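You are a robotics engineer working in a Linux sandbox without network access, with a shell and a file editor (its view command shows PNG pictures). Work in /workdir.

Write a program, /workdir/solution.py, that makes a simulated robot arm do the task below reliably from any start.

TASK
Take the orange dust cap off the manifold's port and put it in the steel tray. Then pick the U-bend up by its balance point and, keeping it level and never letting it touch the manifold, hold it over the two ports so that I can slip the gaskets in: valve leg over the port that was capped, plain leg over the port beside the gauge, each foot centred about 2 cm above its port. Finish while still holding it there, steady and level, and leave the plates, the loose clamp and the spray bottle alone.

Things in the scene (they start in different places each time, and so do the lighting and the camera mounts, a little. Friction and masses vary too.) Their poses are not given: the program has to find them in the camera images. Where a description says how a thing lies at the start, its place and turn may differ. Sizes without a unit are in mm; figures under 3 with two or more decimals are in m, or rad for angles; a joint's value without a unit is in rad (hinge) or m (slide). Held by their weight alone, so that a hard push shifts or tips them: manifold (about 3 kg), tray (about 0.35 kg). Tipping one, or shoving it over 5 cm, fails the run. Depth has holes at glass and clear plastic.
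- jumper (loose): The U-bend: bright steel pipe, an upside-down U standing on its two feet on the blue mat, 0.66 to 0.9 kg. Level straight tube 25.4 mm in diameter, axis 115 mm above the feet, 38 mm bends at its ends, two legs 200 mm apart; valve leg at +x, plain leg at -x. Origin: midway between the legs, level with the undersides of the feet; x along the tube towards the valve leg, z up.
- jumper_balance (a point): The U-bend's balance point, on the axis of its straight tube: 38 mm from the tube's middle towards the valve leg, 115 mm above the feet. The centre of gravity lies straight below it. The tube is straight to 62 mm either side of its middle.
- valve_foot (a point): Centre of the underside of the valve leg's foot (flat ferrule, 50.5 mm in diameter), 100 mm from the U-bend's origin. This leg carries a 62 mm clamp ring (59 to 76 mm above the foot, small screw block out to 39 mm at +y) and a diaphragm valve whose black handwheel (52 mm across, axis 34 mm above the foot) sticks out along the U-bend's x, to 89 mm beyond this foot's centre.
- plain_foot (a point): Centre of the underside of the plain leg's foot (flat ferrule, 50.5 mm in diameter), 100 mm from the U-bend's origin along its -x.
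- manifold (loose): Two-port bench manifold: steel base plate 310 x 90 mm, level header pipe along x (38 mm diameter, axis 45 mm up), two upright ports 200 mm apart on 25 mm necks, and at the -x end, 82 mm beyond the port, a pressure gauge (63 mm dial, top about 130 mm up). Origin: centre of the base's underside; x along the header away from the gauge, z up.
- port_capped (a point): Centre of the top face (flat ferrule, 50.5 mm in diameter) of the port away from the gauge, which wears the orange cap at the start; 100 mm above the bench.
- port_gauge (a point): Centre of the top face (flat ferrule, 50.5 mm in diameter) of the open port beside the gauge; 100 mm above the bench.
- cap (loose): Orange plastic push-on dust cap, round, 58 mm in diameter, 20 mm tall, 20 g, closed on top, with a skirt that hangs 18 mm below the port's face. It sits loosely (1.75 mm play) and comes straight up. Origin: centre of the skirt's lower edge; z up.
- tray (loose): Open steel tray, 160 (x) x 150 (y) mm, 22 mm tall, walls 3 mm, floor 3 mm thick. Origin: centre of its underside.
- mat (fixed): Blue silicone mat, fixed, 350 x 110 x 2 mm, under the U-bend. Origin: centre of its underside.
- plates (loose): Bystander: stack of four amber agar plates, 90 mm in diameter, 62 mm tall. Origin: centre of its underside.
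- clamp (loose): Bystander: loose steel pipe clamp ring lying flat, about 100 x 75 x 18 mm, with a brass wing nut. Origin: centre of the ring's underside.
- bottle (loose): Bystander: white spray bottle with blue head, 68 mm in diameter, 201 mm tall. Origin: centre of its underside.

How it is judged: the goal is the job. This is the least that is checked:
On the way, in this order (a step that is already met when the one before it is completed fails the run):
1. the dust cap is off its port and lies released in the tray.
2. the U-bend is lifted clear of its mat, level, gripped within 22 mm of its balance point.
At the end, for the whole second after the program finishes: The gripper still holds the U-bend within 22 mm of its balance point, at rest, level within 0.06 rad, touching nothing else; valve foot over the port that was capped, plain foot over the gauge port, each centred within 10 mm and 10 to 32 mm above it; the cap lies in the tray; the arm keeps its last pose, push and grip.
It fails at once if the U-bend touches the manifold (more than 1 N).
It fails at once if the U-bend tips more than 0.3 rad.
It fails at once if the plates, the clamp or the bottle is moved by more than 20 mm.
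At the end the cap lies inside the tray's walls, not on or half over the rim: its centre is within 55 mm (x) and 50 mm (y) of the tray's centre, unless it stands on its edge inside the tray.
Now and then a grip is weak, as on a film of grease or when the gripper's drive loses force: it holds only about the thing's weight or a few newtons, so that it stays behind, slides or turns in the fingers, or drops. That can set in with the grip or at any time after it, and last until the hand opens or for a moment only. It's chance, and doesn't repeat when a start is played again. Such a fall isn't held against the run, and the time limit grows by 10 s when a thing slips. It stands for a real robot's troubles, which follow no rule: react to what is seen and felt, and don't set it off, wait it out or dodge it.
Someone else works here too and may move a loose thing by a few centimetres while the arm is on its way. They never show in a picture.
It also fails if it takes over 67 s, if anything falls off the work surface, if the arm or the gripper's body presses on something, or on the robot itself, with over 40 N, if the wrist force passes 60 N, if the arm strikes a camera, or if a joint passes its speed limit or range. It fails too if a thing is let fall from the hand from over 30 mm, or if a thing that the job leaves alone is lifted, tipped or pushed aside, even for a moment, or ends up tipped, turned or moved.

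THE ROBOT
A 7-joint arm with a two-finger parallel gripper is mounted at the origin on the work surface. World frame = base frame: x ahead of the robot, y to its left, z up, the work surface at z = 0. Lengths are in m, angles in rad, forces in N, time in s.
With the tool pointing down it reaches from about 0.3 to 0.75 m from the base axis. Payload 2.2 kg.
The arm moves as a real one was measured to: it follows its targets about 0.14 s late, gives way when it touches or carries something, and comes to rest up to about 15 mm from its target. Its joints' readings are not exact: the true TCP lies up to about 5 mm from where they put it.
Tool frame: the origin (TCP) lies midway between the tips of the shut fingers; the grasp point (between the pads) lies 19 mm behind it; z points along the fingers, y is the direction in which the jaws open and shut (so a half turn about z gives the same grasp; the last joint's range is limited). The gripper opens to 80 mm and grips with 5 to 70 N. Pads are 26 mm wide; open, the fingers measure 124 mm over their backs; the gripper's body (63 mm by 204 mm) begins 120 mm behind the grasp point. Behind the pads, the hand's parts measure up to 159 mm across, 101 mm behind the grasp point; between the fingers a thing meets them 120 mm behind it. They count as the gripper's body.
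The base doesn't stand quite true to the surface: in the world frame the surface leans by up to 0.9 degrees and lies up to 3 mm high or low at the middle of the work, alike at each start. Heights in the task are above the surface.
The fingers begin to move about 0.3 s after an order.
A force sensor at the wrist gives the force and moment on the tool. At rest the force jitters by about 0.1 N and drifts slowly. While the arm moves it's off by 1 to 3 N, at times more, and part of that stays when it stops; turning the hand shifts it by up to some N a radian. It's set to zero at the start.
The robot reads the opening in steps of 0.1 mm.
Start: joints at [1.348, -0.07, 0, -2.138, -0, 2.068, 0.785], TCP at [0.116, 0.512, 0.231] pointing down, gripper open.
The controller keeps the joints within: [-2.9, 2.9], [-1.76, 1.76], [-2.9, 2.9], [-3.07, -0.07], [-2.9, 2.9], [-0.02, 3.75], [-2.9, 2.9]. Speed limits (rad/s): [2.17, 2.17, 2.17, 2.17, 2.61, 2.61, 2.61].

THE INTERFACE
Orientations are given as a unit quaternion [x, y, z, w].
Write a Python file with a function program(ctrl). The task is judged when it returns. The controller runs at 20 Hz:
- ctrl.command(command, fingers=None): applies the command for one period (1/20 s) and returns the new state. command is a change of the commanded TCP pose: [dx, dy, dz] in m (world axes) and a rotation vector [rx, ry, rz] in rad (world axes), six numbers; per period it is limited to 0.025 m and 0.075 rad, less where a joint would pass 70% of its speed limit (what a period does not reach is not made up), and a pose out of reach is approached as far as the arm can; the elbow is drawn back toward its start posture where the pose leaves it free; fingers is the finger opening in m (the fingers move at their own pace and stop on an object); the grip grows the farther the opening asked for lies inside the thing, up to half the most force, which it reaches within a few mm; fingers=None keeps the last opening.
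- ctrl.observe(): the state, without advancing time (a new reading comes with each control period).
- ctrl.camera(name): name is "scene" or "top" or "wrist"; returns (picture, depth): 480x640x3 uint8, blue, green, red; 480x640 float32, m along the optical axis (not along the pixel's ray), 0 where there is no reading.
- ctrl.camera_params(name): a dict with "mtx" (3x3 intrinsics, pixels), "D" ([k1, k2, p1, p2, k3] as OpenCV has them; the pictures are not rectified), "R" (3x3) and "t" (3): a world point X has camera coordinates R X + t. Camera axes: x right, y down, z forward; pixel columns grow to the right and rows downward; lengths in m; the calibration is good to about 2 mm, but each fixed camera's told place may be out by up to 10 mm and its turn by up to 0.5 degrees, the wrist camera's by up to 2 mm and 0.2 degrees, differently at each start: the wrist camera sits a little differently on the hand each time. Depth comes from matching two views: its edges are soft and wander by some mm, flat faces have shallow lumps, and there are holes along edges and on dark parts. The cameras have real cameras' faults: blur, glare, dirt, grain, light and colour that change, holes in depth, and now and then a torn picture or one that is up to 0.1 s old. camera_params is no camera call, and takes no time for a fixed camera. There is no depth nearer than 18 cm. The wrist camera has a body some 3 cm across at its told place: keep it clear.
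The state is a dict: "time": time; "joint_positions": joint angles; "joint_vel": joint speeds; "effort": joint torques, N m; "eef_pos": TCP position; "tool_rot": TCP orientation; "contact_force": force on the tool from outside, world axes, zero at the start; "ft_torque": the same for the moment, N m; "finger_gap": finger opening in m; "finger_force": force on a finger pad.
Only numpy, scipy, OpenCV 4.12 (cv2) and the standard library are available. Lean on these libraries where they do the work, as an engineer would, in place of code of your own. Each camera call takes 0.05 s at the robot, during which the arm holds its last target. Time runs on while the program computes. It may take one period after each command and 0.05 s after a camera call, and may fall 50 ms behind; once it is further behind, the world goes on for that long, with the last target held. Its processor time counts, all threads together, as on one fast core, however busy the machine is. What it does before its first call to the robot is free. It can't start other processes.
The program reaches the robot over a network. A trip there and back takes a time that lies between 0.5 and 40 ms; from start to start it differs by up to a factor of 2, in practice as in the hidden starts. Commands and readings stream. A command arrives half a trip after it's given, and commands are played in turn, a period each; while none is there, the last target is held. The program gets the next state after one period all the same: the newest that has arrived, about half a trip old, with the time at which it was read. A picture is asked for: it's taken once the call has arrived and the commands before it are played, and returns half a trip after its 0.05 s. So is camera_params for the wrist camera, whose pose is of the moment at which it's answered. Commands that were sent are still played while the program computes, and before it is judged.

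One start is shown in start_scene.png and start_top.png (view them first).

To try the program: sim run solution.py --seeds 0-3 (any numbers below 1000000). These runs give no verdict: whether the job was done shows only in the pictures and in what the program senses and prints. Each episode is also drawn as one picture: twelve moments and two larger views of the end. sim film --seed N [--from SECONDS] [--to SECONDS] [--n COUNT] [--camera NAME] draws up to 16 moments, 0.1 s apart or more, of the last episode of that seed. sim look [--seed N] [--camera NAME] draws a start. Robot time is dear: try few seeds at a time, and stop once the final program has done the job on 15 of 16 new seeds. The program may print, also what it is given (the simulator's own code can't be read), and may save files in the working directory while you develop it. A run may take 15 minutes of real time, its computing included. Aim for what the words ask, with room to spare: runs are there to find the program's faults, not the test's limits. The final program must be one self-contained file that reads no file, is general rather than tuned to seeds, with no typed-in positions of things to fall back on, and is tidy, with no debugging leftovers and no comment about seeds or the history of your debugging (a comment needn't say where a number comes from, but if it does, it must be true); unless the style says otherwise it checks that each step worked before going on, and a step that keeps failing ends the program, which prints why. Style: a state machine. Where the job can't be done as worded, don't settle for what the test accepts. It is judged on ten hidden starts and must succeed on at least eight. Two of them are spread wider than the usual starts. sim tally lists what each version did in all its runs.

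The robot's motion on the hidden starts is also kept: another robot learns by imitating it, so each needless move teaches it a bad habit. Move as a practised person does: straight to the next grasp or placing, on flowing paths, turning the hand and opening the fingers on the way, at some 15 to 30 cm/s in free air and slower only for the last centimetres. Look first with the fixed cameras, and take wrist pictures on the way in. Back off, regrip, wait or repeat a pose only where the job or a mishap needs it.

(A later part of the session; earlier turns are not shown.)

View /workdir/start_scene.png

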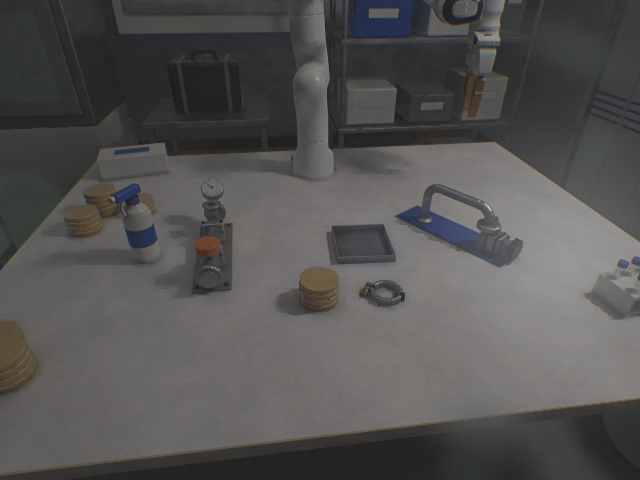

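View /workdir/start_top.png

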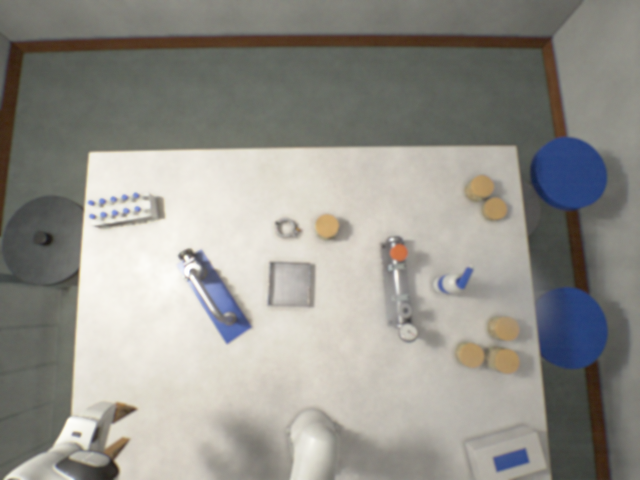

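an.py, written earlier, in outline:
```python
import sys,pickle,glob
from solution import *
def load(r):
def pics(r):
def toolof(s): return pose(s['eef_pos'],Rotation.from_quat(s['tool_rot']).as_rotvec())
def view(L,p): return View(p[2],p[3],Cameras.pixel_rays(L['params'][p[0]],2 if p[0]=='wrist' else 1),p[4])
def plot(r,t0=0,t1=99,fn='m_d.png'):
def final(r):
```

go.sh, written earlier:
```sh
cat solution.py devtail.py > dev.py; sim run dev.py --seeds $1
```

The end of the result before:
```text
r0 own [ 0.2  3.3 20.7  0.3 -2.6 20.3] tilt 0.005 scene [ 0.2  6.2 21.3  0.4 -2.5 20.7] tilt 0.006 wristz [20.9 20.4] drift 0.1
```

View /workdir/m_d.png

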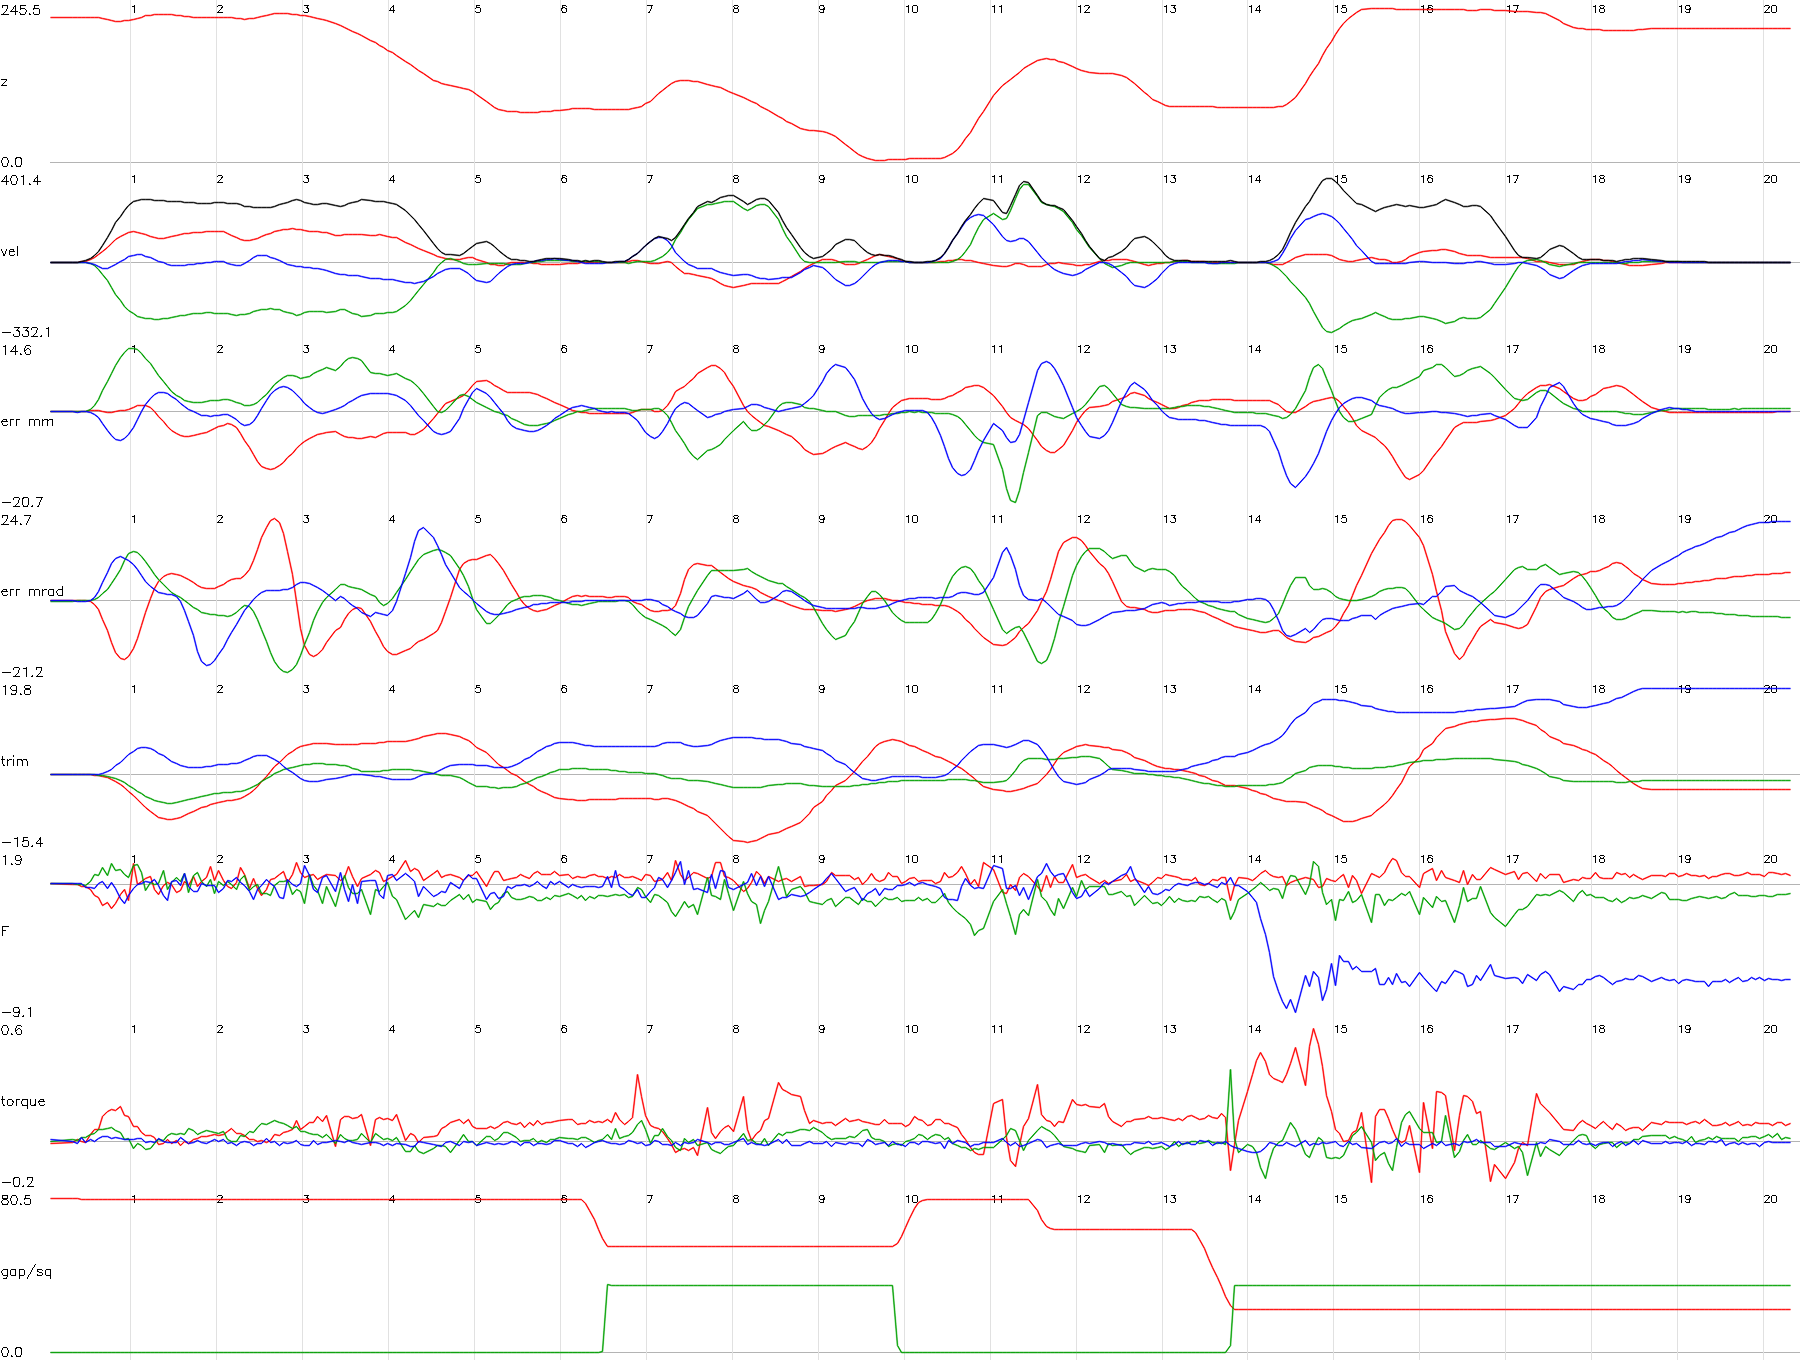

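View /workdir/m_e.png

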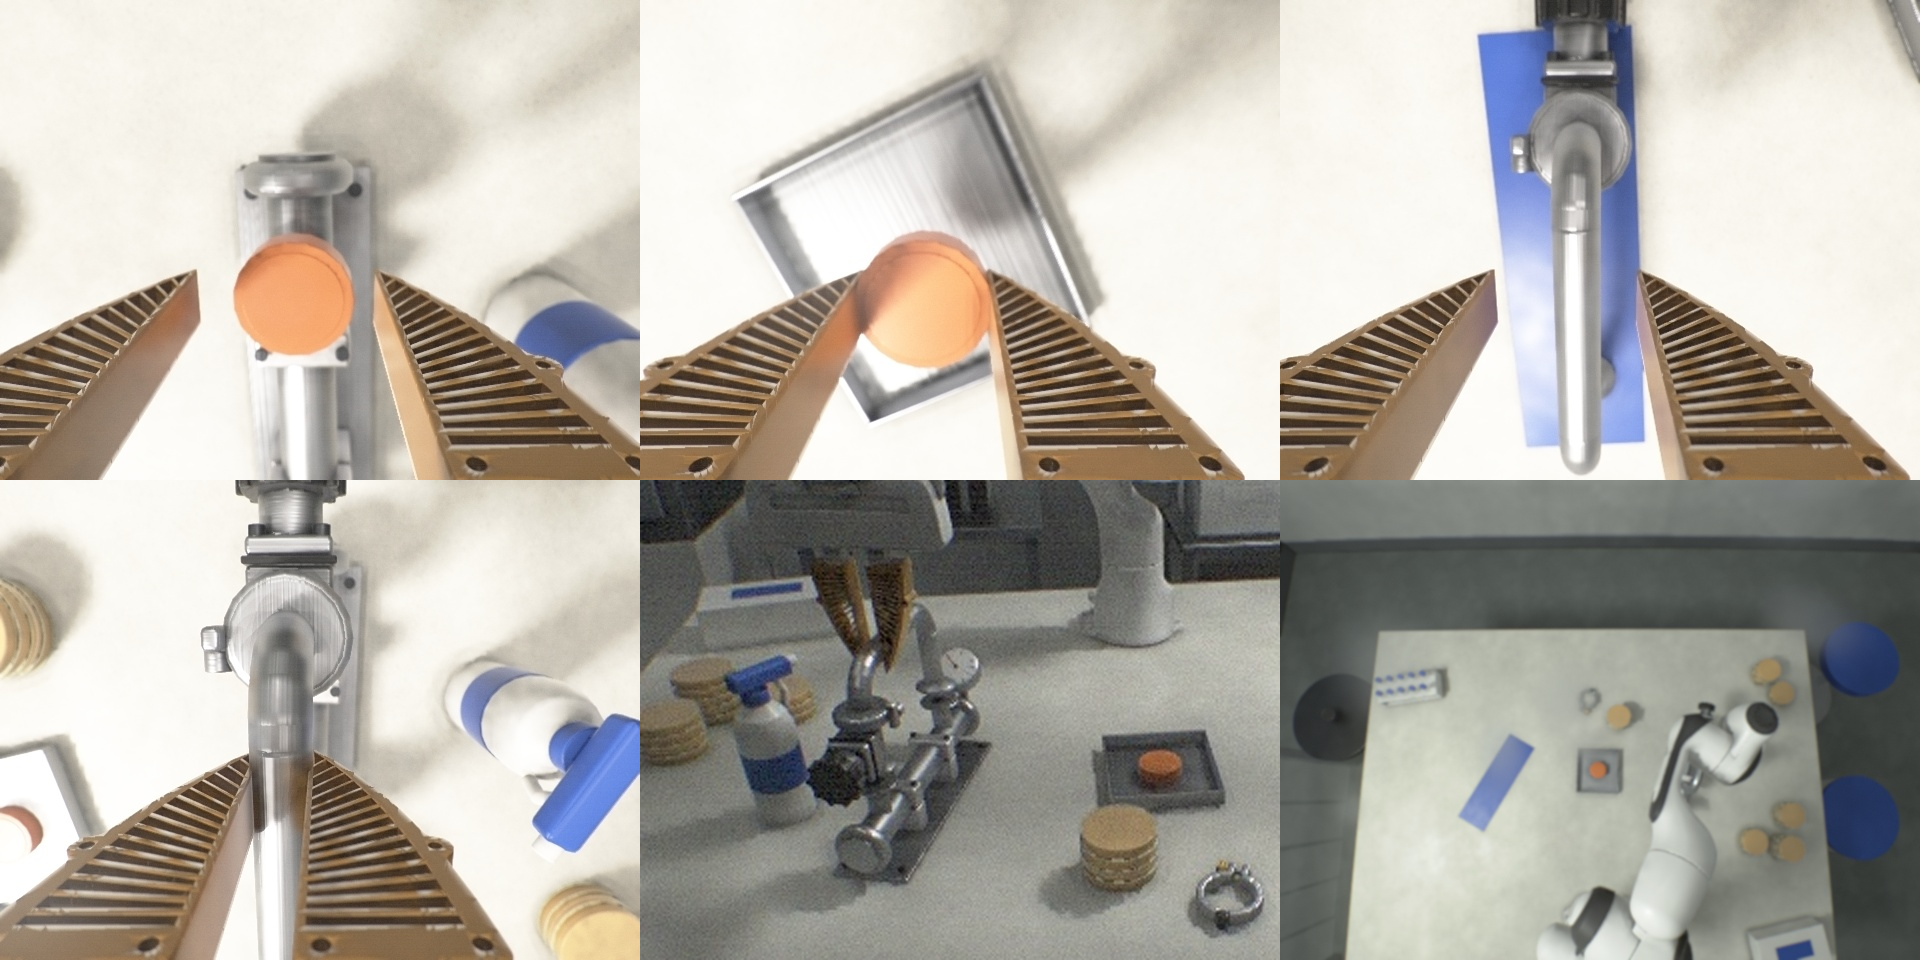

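```bash
cd /workdir; cat > t4.py <<'E'
from an import *
np.set_printoptions(precision=4,suppress=True,linewidth=200)
DH=[(0,.333,0),(0,0,-np.pi/2),(0,.316,np.pi/2),(.0825,0,np.pi/2),(-.0825,.384,-np.pi/2),(0,0,np.pi/2),(.088,0,np.pi/2)]
def fk(q):
    T=np.eye(4);F=[]
    for (a,d,al),t in zip(DH,q):
        T=T@pose((a,0,0),(al,0,0))@pose((0,0,d),(0,0,t));F.append(T)
    return F
def jac(q,p): return np.array([np.r_[np.cross(T[:3,2],p-T[:3,3]),T[:3,2]] for T in fk(q)]).T
if __name__=='__main__':
  L=load(0);log=L['log']
  for i in (0,100,200): s=log[i][0];print((inverse(fk(s['joint_positions'])[-1])@toolof(s))[:3,3])
  for l in log[-60::3]: print(round(l[0]['time'],2),l[0]['joint_positions'],l[0]['joint_vel'].round(3))
  # open-loop data: command pose minus measured pose, in joint space
  ex=pickle.load(open('data/ex1_log.pkl','rb'))
  t=np.array([s['time'] for c,s in ex]);C=np.array([c for c,s in ex]);Q=np.array([s['joint_positions'] for c,s in ex]);QD=np.array([s['joint_vel'] for c,s in ex])
  E=[]
  for (c,s) in ex:
    T=toolof(s);G=tool_pose(np.r_[c[:3],0,0,c[3]]);e=np.r_[G[:3,3]-T[:3,3],rotvec_of(G@inverse(T))]
    E.append(np.linalg.pinv(jac(s['joint_positions'],T[:3,3]))@e)
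  E=np.array(E);W,h=1800,190;im=np.full((7*h,W,3),255,'u1');X=t/t[-1]*W
  for j in range(7):
    cv2.line(im,(0,j*h+h//2),(W,j*h+h//2),(180,)*3)
    for y,c in ((np.clip(E[:,j]-.11*QD[:,j],-.04,.04)/.04,(0,0,255)),(np.clip(QD[:,j]/.2,-1,1),(255,0,0))): cv2.polylines(im,[np.int32(np.c_[X,j*h+h/2-y*h/2.1])],0,c,1,cv2.LINE_AA)
  cv2.imwrite('m_d.png',im)
E
python3 t4.py
```

View /workdir/m_d.png

```text
[-0.     -0.      0.3123]
[-0.     -0.      0.3123]
[-0.     -0.      0.3123]
16.99 [-0.2255  0.3031 -0.3651 -1.6477  0.0941  1.9289  0.4708] [-0.197  0.306  0.011  0.399  0.073 -0.135 -0.199]
17.2 [-0.2519  0.3409 -0.3538 -1.5958  0.1005  1.9106  0.4535] [-0.083  0.064  0.1    0.1    0.001 -0.026 -0.   ]
17.41 [-0.2679  0.3443 -0.3319 -1.5923  0.1005  1.9102  0.4535] [-0.076  0.022  0.088 -0.007 -0.002  0.009  0.   ]
17.62 [-0.2896  0.3518 -0.3109 -1.6127  0.1005  1.9405  0.4509] [-0.093  0.05   0.075 -0.126  0.002  0.166 -0.026]
17.84 [-0.307   0.3571 -0.2959 -1.6344  0.1005  1.9666  0.4463] [-0.062 -0.     0.062 -0.052  0.001  0.064 -0.017]
17.99 [-0.3172  0.357  -0.2845 -1.6383  0.1004  1.9745  0.4455] [-0.074  0.     0.087 -0.01   0.     0.053 -0.001]
18.14 [-0.3286  0.357  -0.2713 -1.6396  0.1005  1.9815  0.4455] [-0.077  0.001  0.087 -0.009  0.     0.035  0.002]
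18.29 [-0.3401  0.3567 -0.2588 -1.6413  0.0997  1.9859  0.4455] [-0.075 -0.01   0.083 -0.018 -0.03   0.022 -0.002]
18.44 [-0.3509  0.3526 -0.2467 -1.6459  0.0917  1.9882  0.4455] [-0.068 -0.043  0.078 -0.041 -0.066  0.007 -0.   ]
18.59 [-0.3606  0.3445 -0.2352 -1.6528  0.0819  1.9885  0.4455] [-0.062 -0.059  0.074 -0.047 -0.06   0.    -0.001]
18.86 [-0.3721  0.3329 -0.2209 -1.6624  0.0729  1.9889  0.4455] [-0.033 -0.02   0.044 -0.019 -0.019  0.005 -0.001]
19.01 [-0.3791  0.3313 -0.2123 -1.664   0.0698  1.9897  0.4455] [-0.056 -0.001  0.067 -0.005 -0.022  0.005  0.001]
19.16 [-0.3882  0.3313 -0.202  -1.6645  0.0666  1.9905  0.4455] [-0.062  0.001  0.07  -0.001 -0.02   0.003 -0.001]
19.31 [-0.3975  0.3311 -0.1919 -1.6644  0.0636  1.9909  0.4455] [-0.06  -0.001  0.067  0.002 -0.019  0.002 -0.001]
19.46 [-0.4061  0.3307 -0.1823 -1.6644  0.0608  1.9911  0.4454] [-0.056 -0.005  0.061 -0.001 -0.019 -0.001 -0.   ]
19.61 [-0.4141  0.3302 -0.1733 -1.6644  0.0581  1.9911  0.4455] [-0.053 -0.003  0.059 -0.001 -0.018  0.     0.003]
19.76 [-0.4216  0.3296 -0.1647 -1.6644  0.0556  1.9911  0.4455] [-0.048 -0.003  0.056 -0.    -0.016 -0.    -0.   ]
19.91 [-0.4288  0.3293 -0.1567 -1.6644  0.0532  1.9912  0.4457] [-0.047 -0.004  0.052  0.001 -0.015 -0.     0.005]
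20.06 [-0.4355  0.329  -0.1492 -1.6644  0.0508  1.9913  0.4467] [-0.043 -0.002  0.048 -0.    -0.015  0.001  0.007]
20.21 [-0.4417  0.3287 -0.1419 -1.6644  0.0485  1.9913  0.4481] [-0.04  -0.002  0.048 -0.001 -0.015  0.001  0.009]
```

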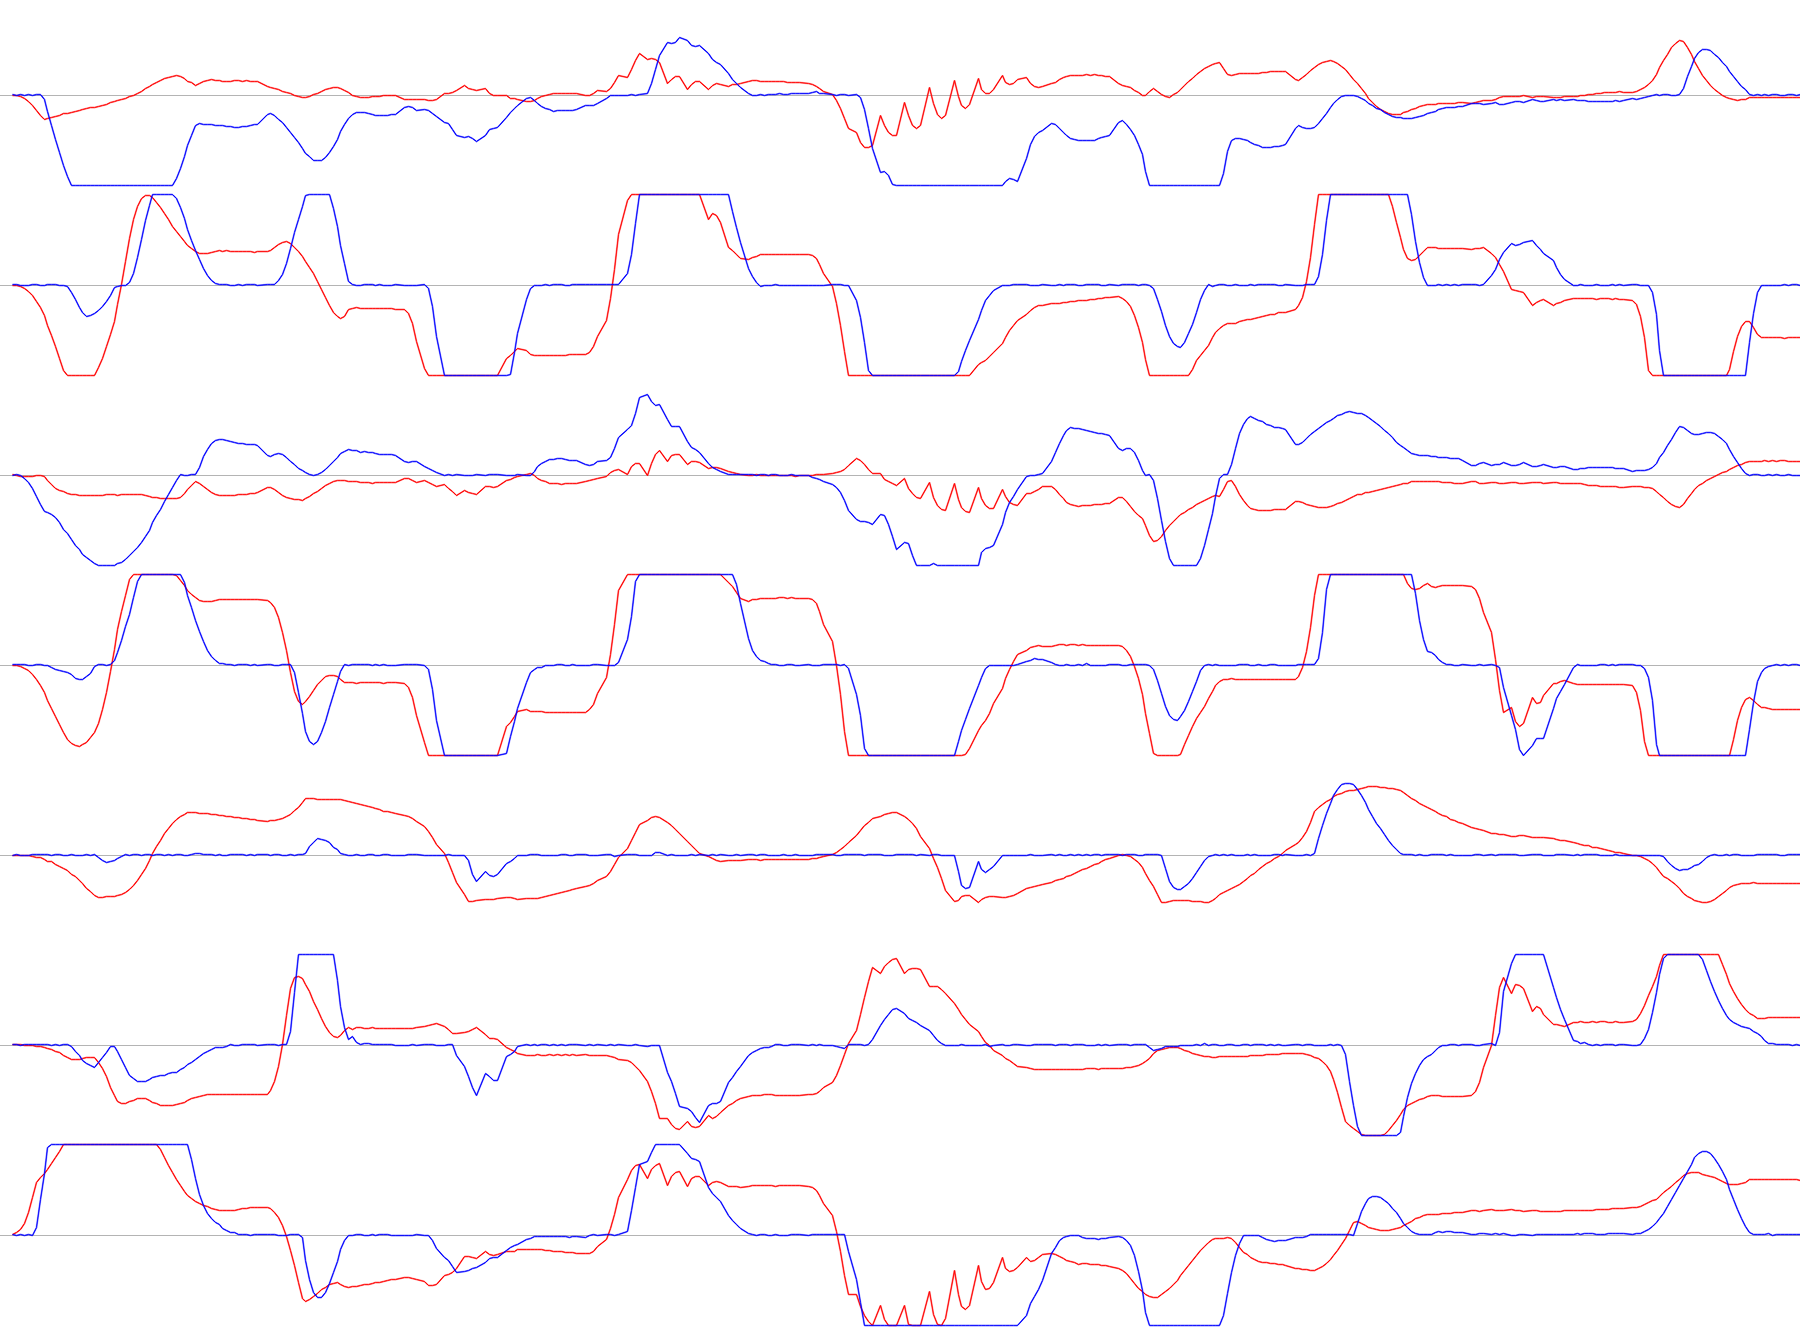

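```bash
cd /workdir; cat > t5.py <<'E'
from t4 import *
from scipy.optimize import least_squares
Q0=np.array([1.348,-0.07,0,-2.138,0,2.068,0.785])
def flange(q): return fk(q)[-1]@pose((0,0,.3123),(0,0,-np.pi/4))
def ik_step(q,G,k):
    T=flange(q);J=jac(q,T[:3,3]);P=np.linalg.pinv(J);q=q+k*(np.eye(7)-P@J)@(Q0-q)
    for _ in range(2):
        T=flange(q);q=q+np.linalg.pinv(jac(q,T[:3,3]))@np.r_[G[:3,3]-T[:3,3],rotvec_of(G@inverse(T))]
    return q
def data(r,tmax=13):
    log=[l for l in load(r)['log'] if l[0]['time']<tmax];G=flange(Q0);Gs=[]
    for l in log:
        G=G.copy();G[:3,:3]=pose(rotvec=l[1][3:])[:3,:3]@G[:3,:3];G[:3,3]+=l[1][:3];Gs.append(G)
    return np.array([l[0]['time'] for l in log]),np.array([l[0]['joint_positions'] for l in log]),Gs
def qcs(Gs,k):
    q=Q0;o=[]
    for G in Gs: q=ik_step(q,G,k);o.append(q)
    return np.array(o)
def simj(t,qc,p,q0):
    w,tau,m,b,dl=p;dt=.005;T=np.arange(0,t[-1]+dt,dt);tt=np.c_[t-.05,t-1e-4].ravel();vv=np.c_[np.r_[q0,qc[:-1]],qc].ravel()
    u=np.interp(T-dl,tt,vv);q=q0;v=0;o=[]
    for x in u:
        f=m*v/dt+(x+b-q);v=np.sign(f)*max(abs(f)-w,0)/(m/dt+tau);q+=v*dt;o.append(q)
    return np.interp(t,T,o)
if __name__=='__main__':
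  print(rotvec_of(inverse(flange(load(0)['log'][0][0]['joint_positions']))@toolof(load(0)['log'][0][0])))
  t,Q,Gs=data(0)
  for k in (.02,.025,.03,.04,.05): print(k,np.std(qcs(Gs,k)[:-3,2]-Q[3:,2]))
  k=min((.02,.025,.03,.04,.05),key=lambda k:np.std(qcs(Gs,k)[:-3,2]-Q[3:,2]));C=qcs(Gs,k);P=[]
  for j in range(7):
    r=least_squares(lambda p:simj(t,C[:,j],p,Q0[j])-Q[:,j],[.015,.1,.003,0,.01],bounds=([0,0.01,0,-.05,-.05],[.1,.3,.05,.05,.1]),x_scale=[.01,.05,.002,.01,.02]);print(j+1,r.x,r.fun.std());P.append(r.x)
  np.save('data/jp.npy',P)
E
python3 t5.py; sh go.sh 1-4; python3 an.py final 1 4
```

```text
[ 0.     -0.      0.0004]
0.02 0.23547282616771778
0.025 0.23948911964271308
0.03 0.24462971787150845
0.04 0.25427328514073805
0.05 0.2617095669806723
1 [ 0.1     0.3     0.     -0.05   -0.0099] 0.14785892208380116
2 [ 0.0077  0.3     0.     -0.0182 -0.05  ] 0.02850834144463609
3 [ 0.0047  0.038   0.0245  0.0498 -0.0338] 0.22708063614881294
4 [ 0.0148  0.1741  0.0026 -0.      0.0518] 0.011083711382766518
5 [ 0.1     0.1489  0.     -0.05   -0.05  ] 0.08803677297488378
6 [ 0.001   0.257   0.0182  0.0224 -0.05  ] 0.022085938315393974
7 [ 0.      0.2052  0.      0.05   -0.05  ] 0.07648921906553575
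seed 1: ran (20.69 s, 0.22 s of it while the program computed)
  peaks (forces smoothed over 0.04 s; joint_speed as a share of its limit): {'wrist_N': 10.43, 'joint_speed': 0.4}
  printed:
    runs/r003 end 18.6417
seed 2: ran (21.68 s, 0.31 s of it while the program computed)
  peaks (forces smoothed over 0.04 s; joint_speed as a share of its limit): {'wrist_N': 10.59, 'joint_speed': 0.35}; upsets: ['tray was moved 19 mm at 7.0 s']
  printed:
    runs/r001 end 19.6333
seed 3: ran (23.04 s, 0.22 s of it while the program computed)
  peaks (forces smoothed over 0.04 s; joint_speed as a share of its limit): {'wrist_N': 10.66, 'joint_speed': 0.49}; upsets: ['tray was moved 25 mm at 2.6 s']
  printed:
    runs/r004 end 20.9917
seed 4: ran (21.31 s, 0.21 s of it while the program computed)
  peaks (forces smoothed over 0.04 s; joint_speed as a share of its limit): {'wrist_N': 11.28, 'joint_speed': 0.48}
  printed:
    runs/r002 end 19.2583
seed 1 drawn, picture: /workdir/pics/film_19_1.png
seed 2 drawn, picture: /workdir/pics/film_19_2.png
seed 3 drawn, picture: /workdir/pics/film_19_3.png
seed 4 drawn, picture: /workdir/pics/film_19_4.png
4 run
r1 own [ 2.6  1.2 20.1  2.6  2.6 20.2] tilt 0.006 scene [ 1.7  2.7 18.4  1.7 -1.  18.5] tilt 0.014 wristz [18.8 18.8] drift 0.3
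r2 own [ 0.   2.9 21.7  0.1 -1.6 21.2] tilt 0.007 scene [-0.4  4.5 18.8 -0.4  3.  18.7] tilt 0.015 wristz [20.1 19.3] drift 0.2
r3 own [ 4.4  3.7 21.1  4.4 -0.4 18.7] tilt 0.004 scene [ 3.  -1.2 21.6  3.1 -2.3 19.1] tilt 0.012 wristz [21.7 19.5] drift 0.2
r4 own [ 0.9  0.7 21.2  0.9  3.7 20. ] tilt 0.004 scene [ 2.2 -0.1 20.7  2.2  2.  18.1] tilt 0.014 wristz [21.4 20. ] drift 0.2
```

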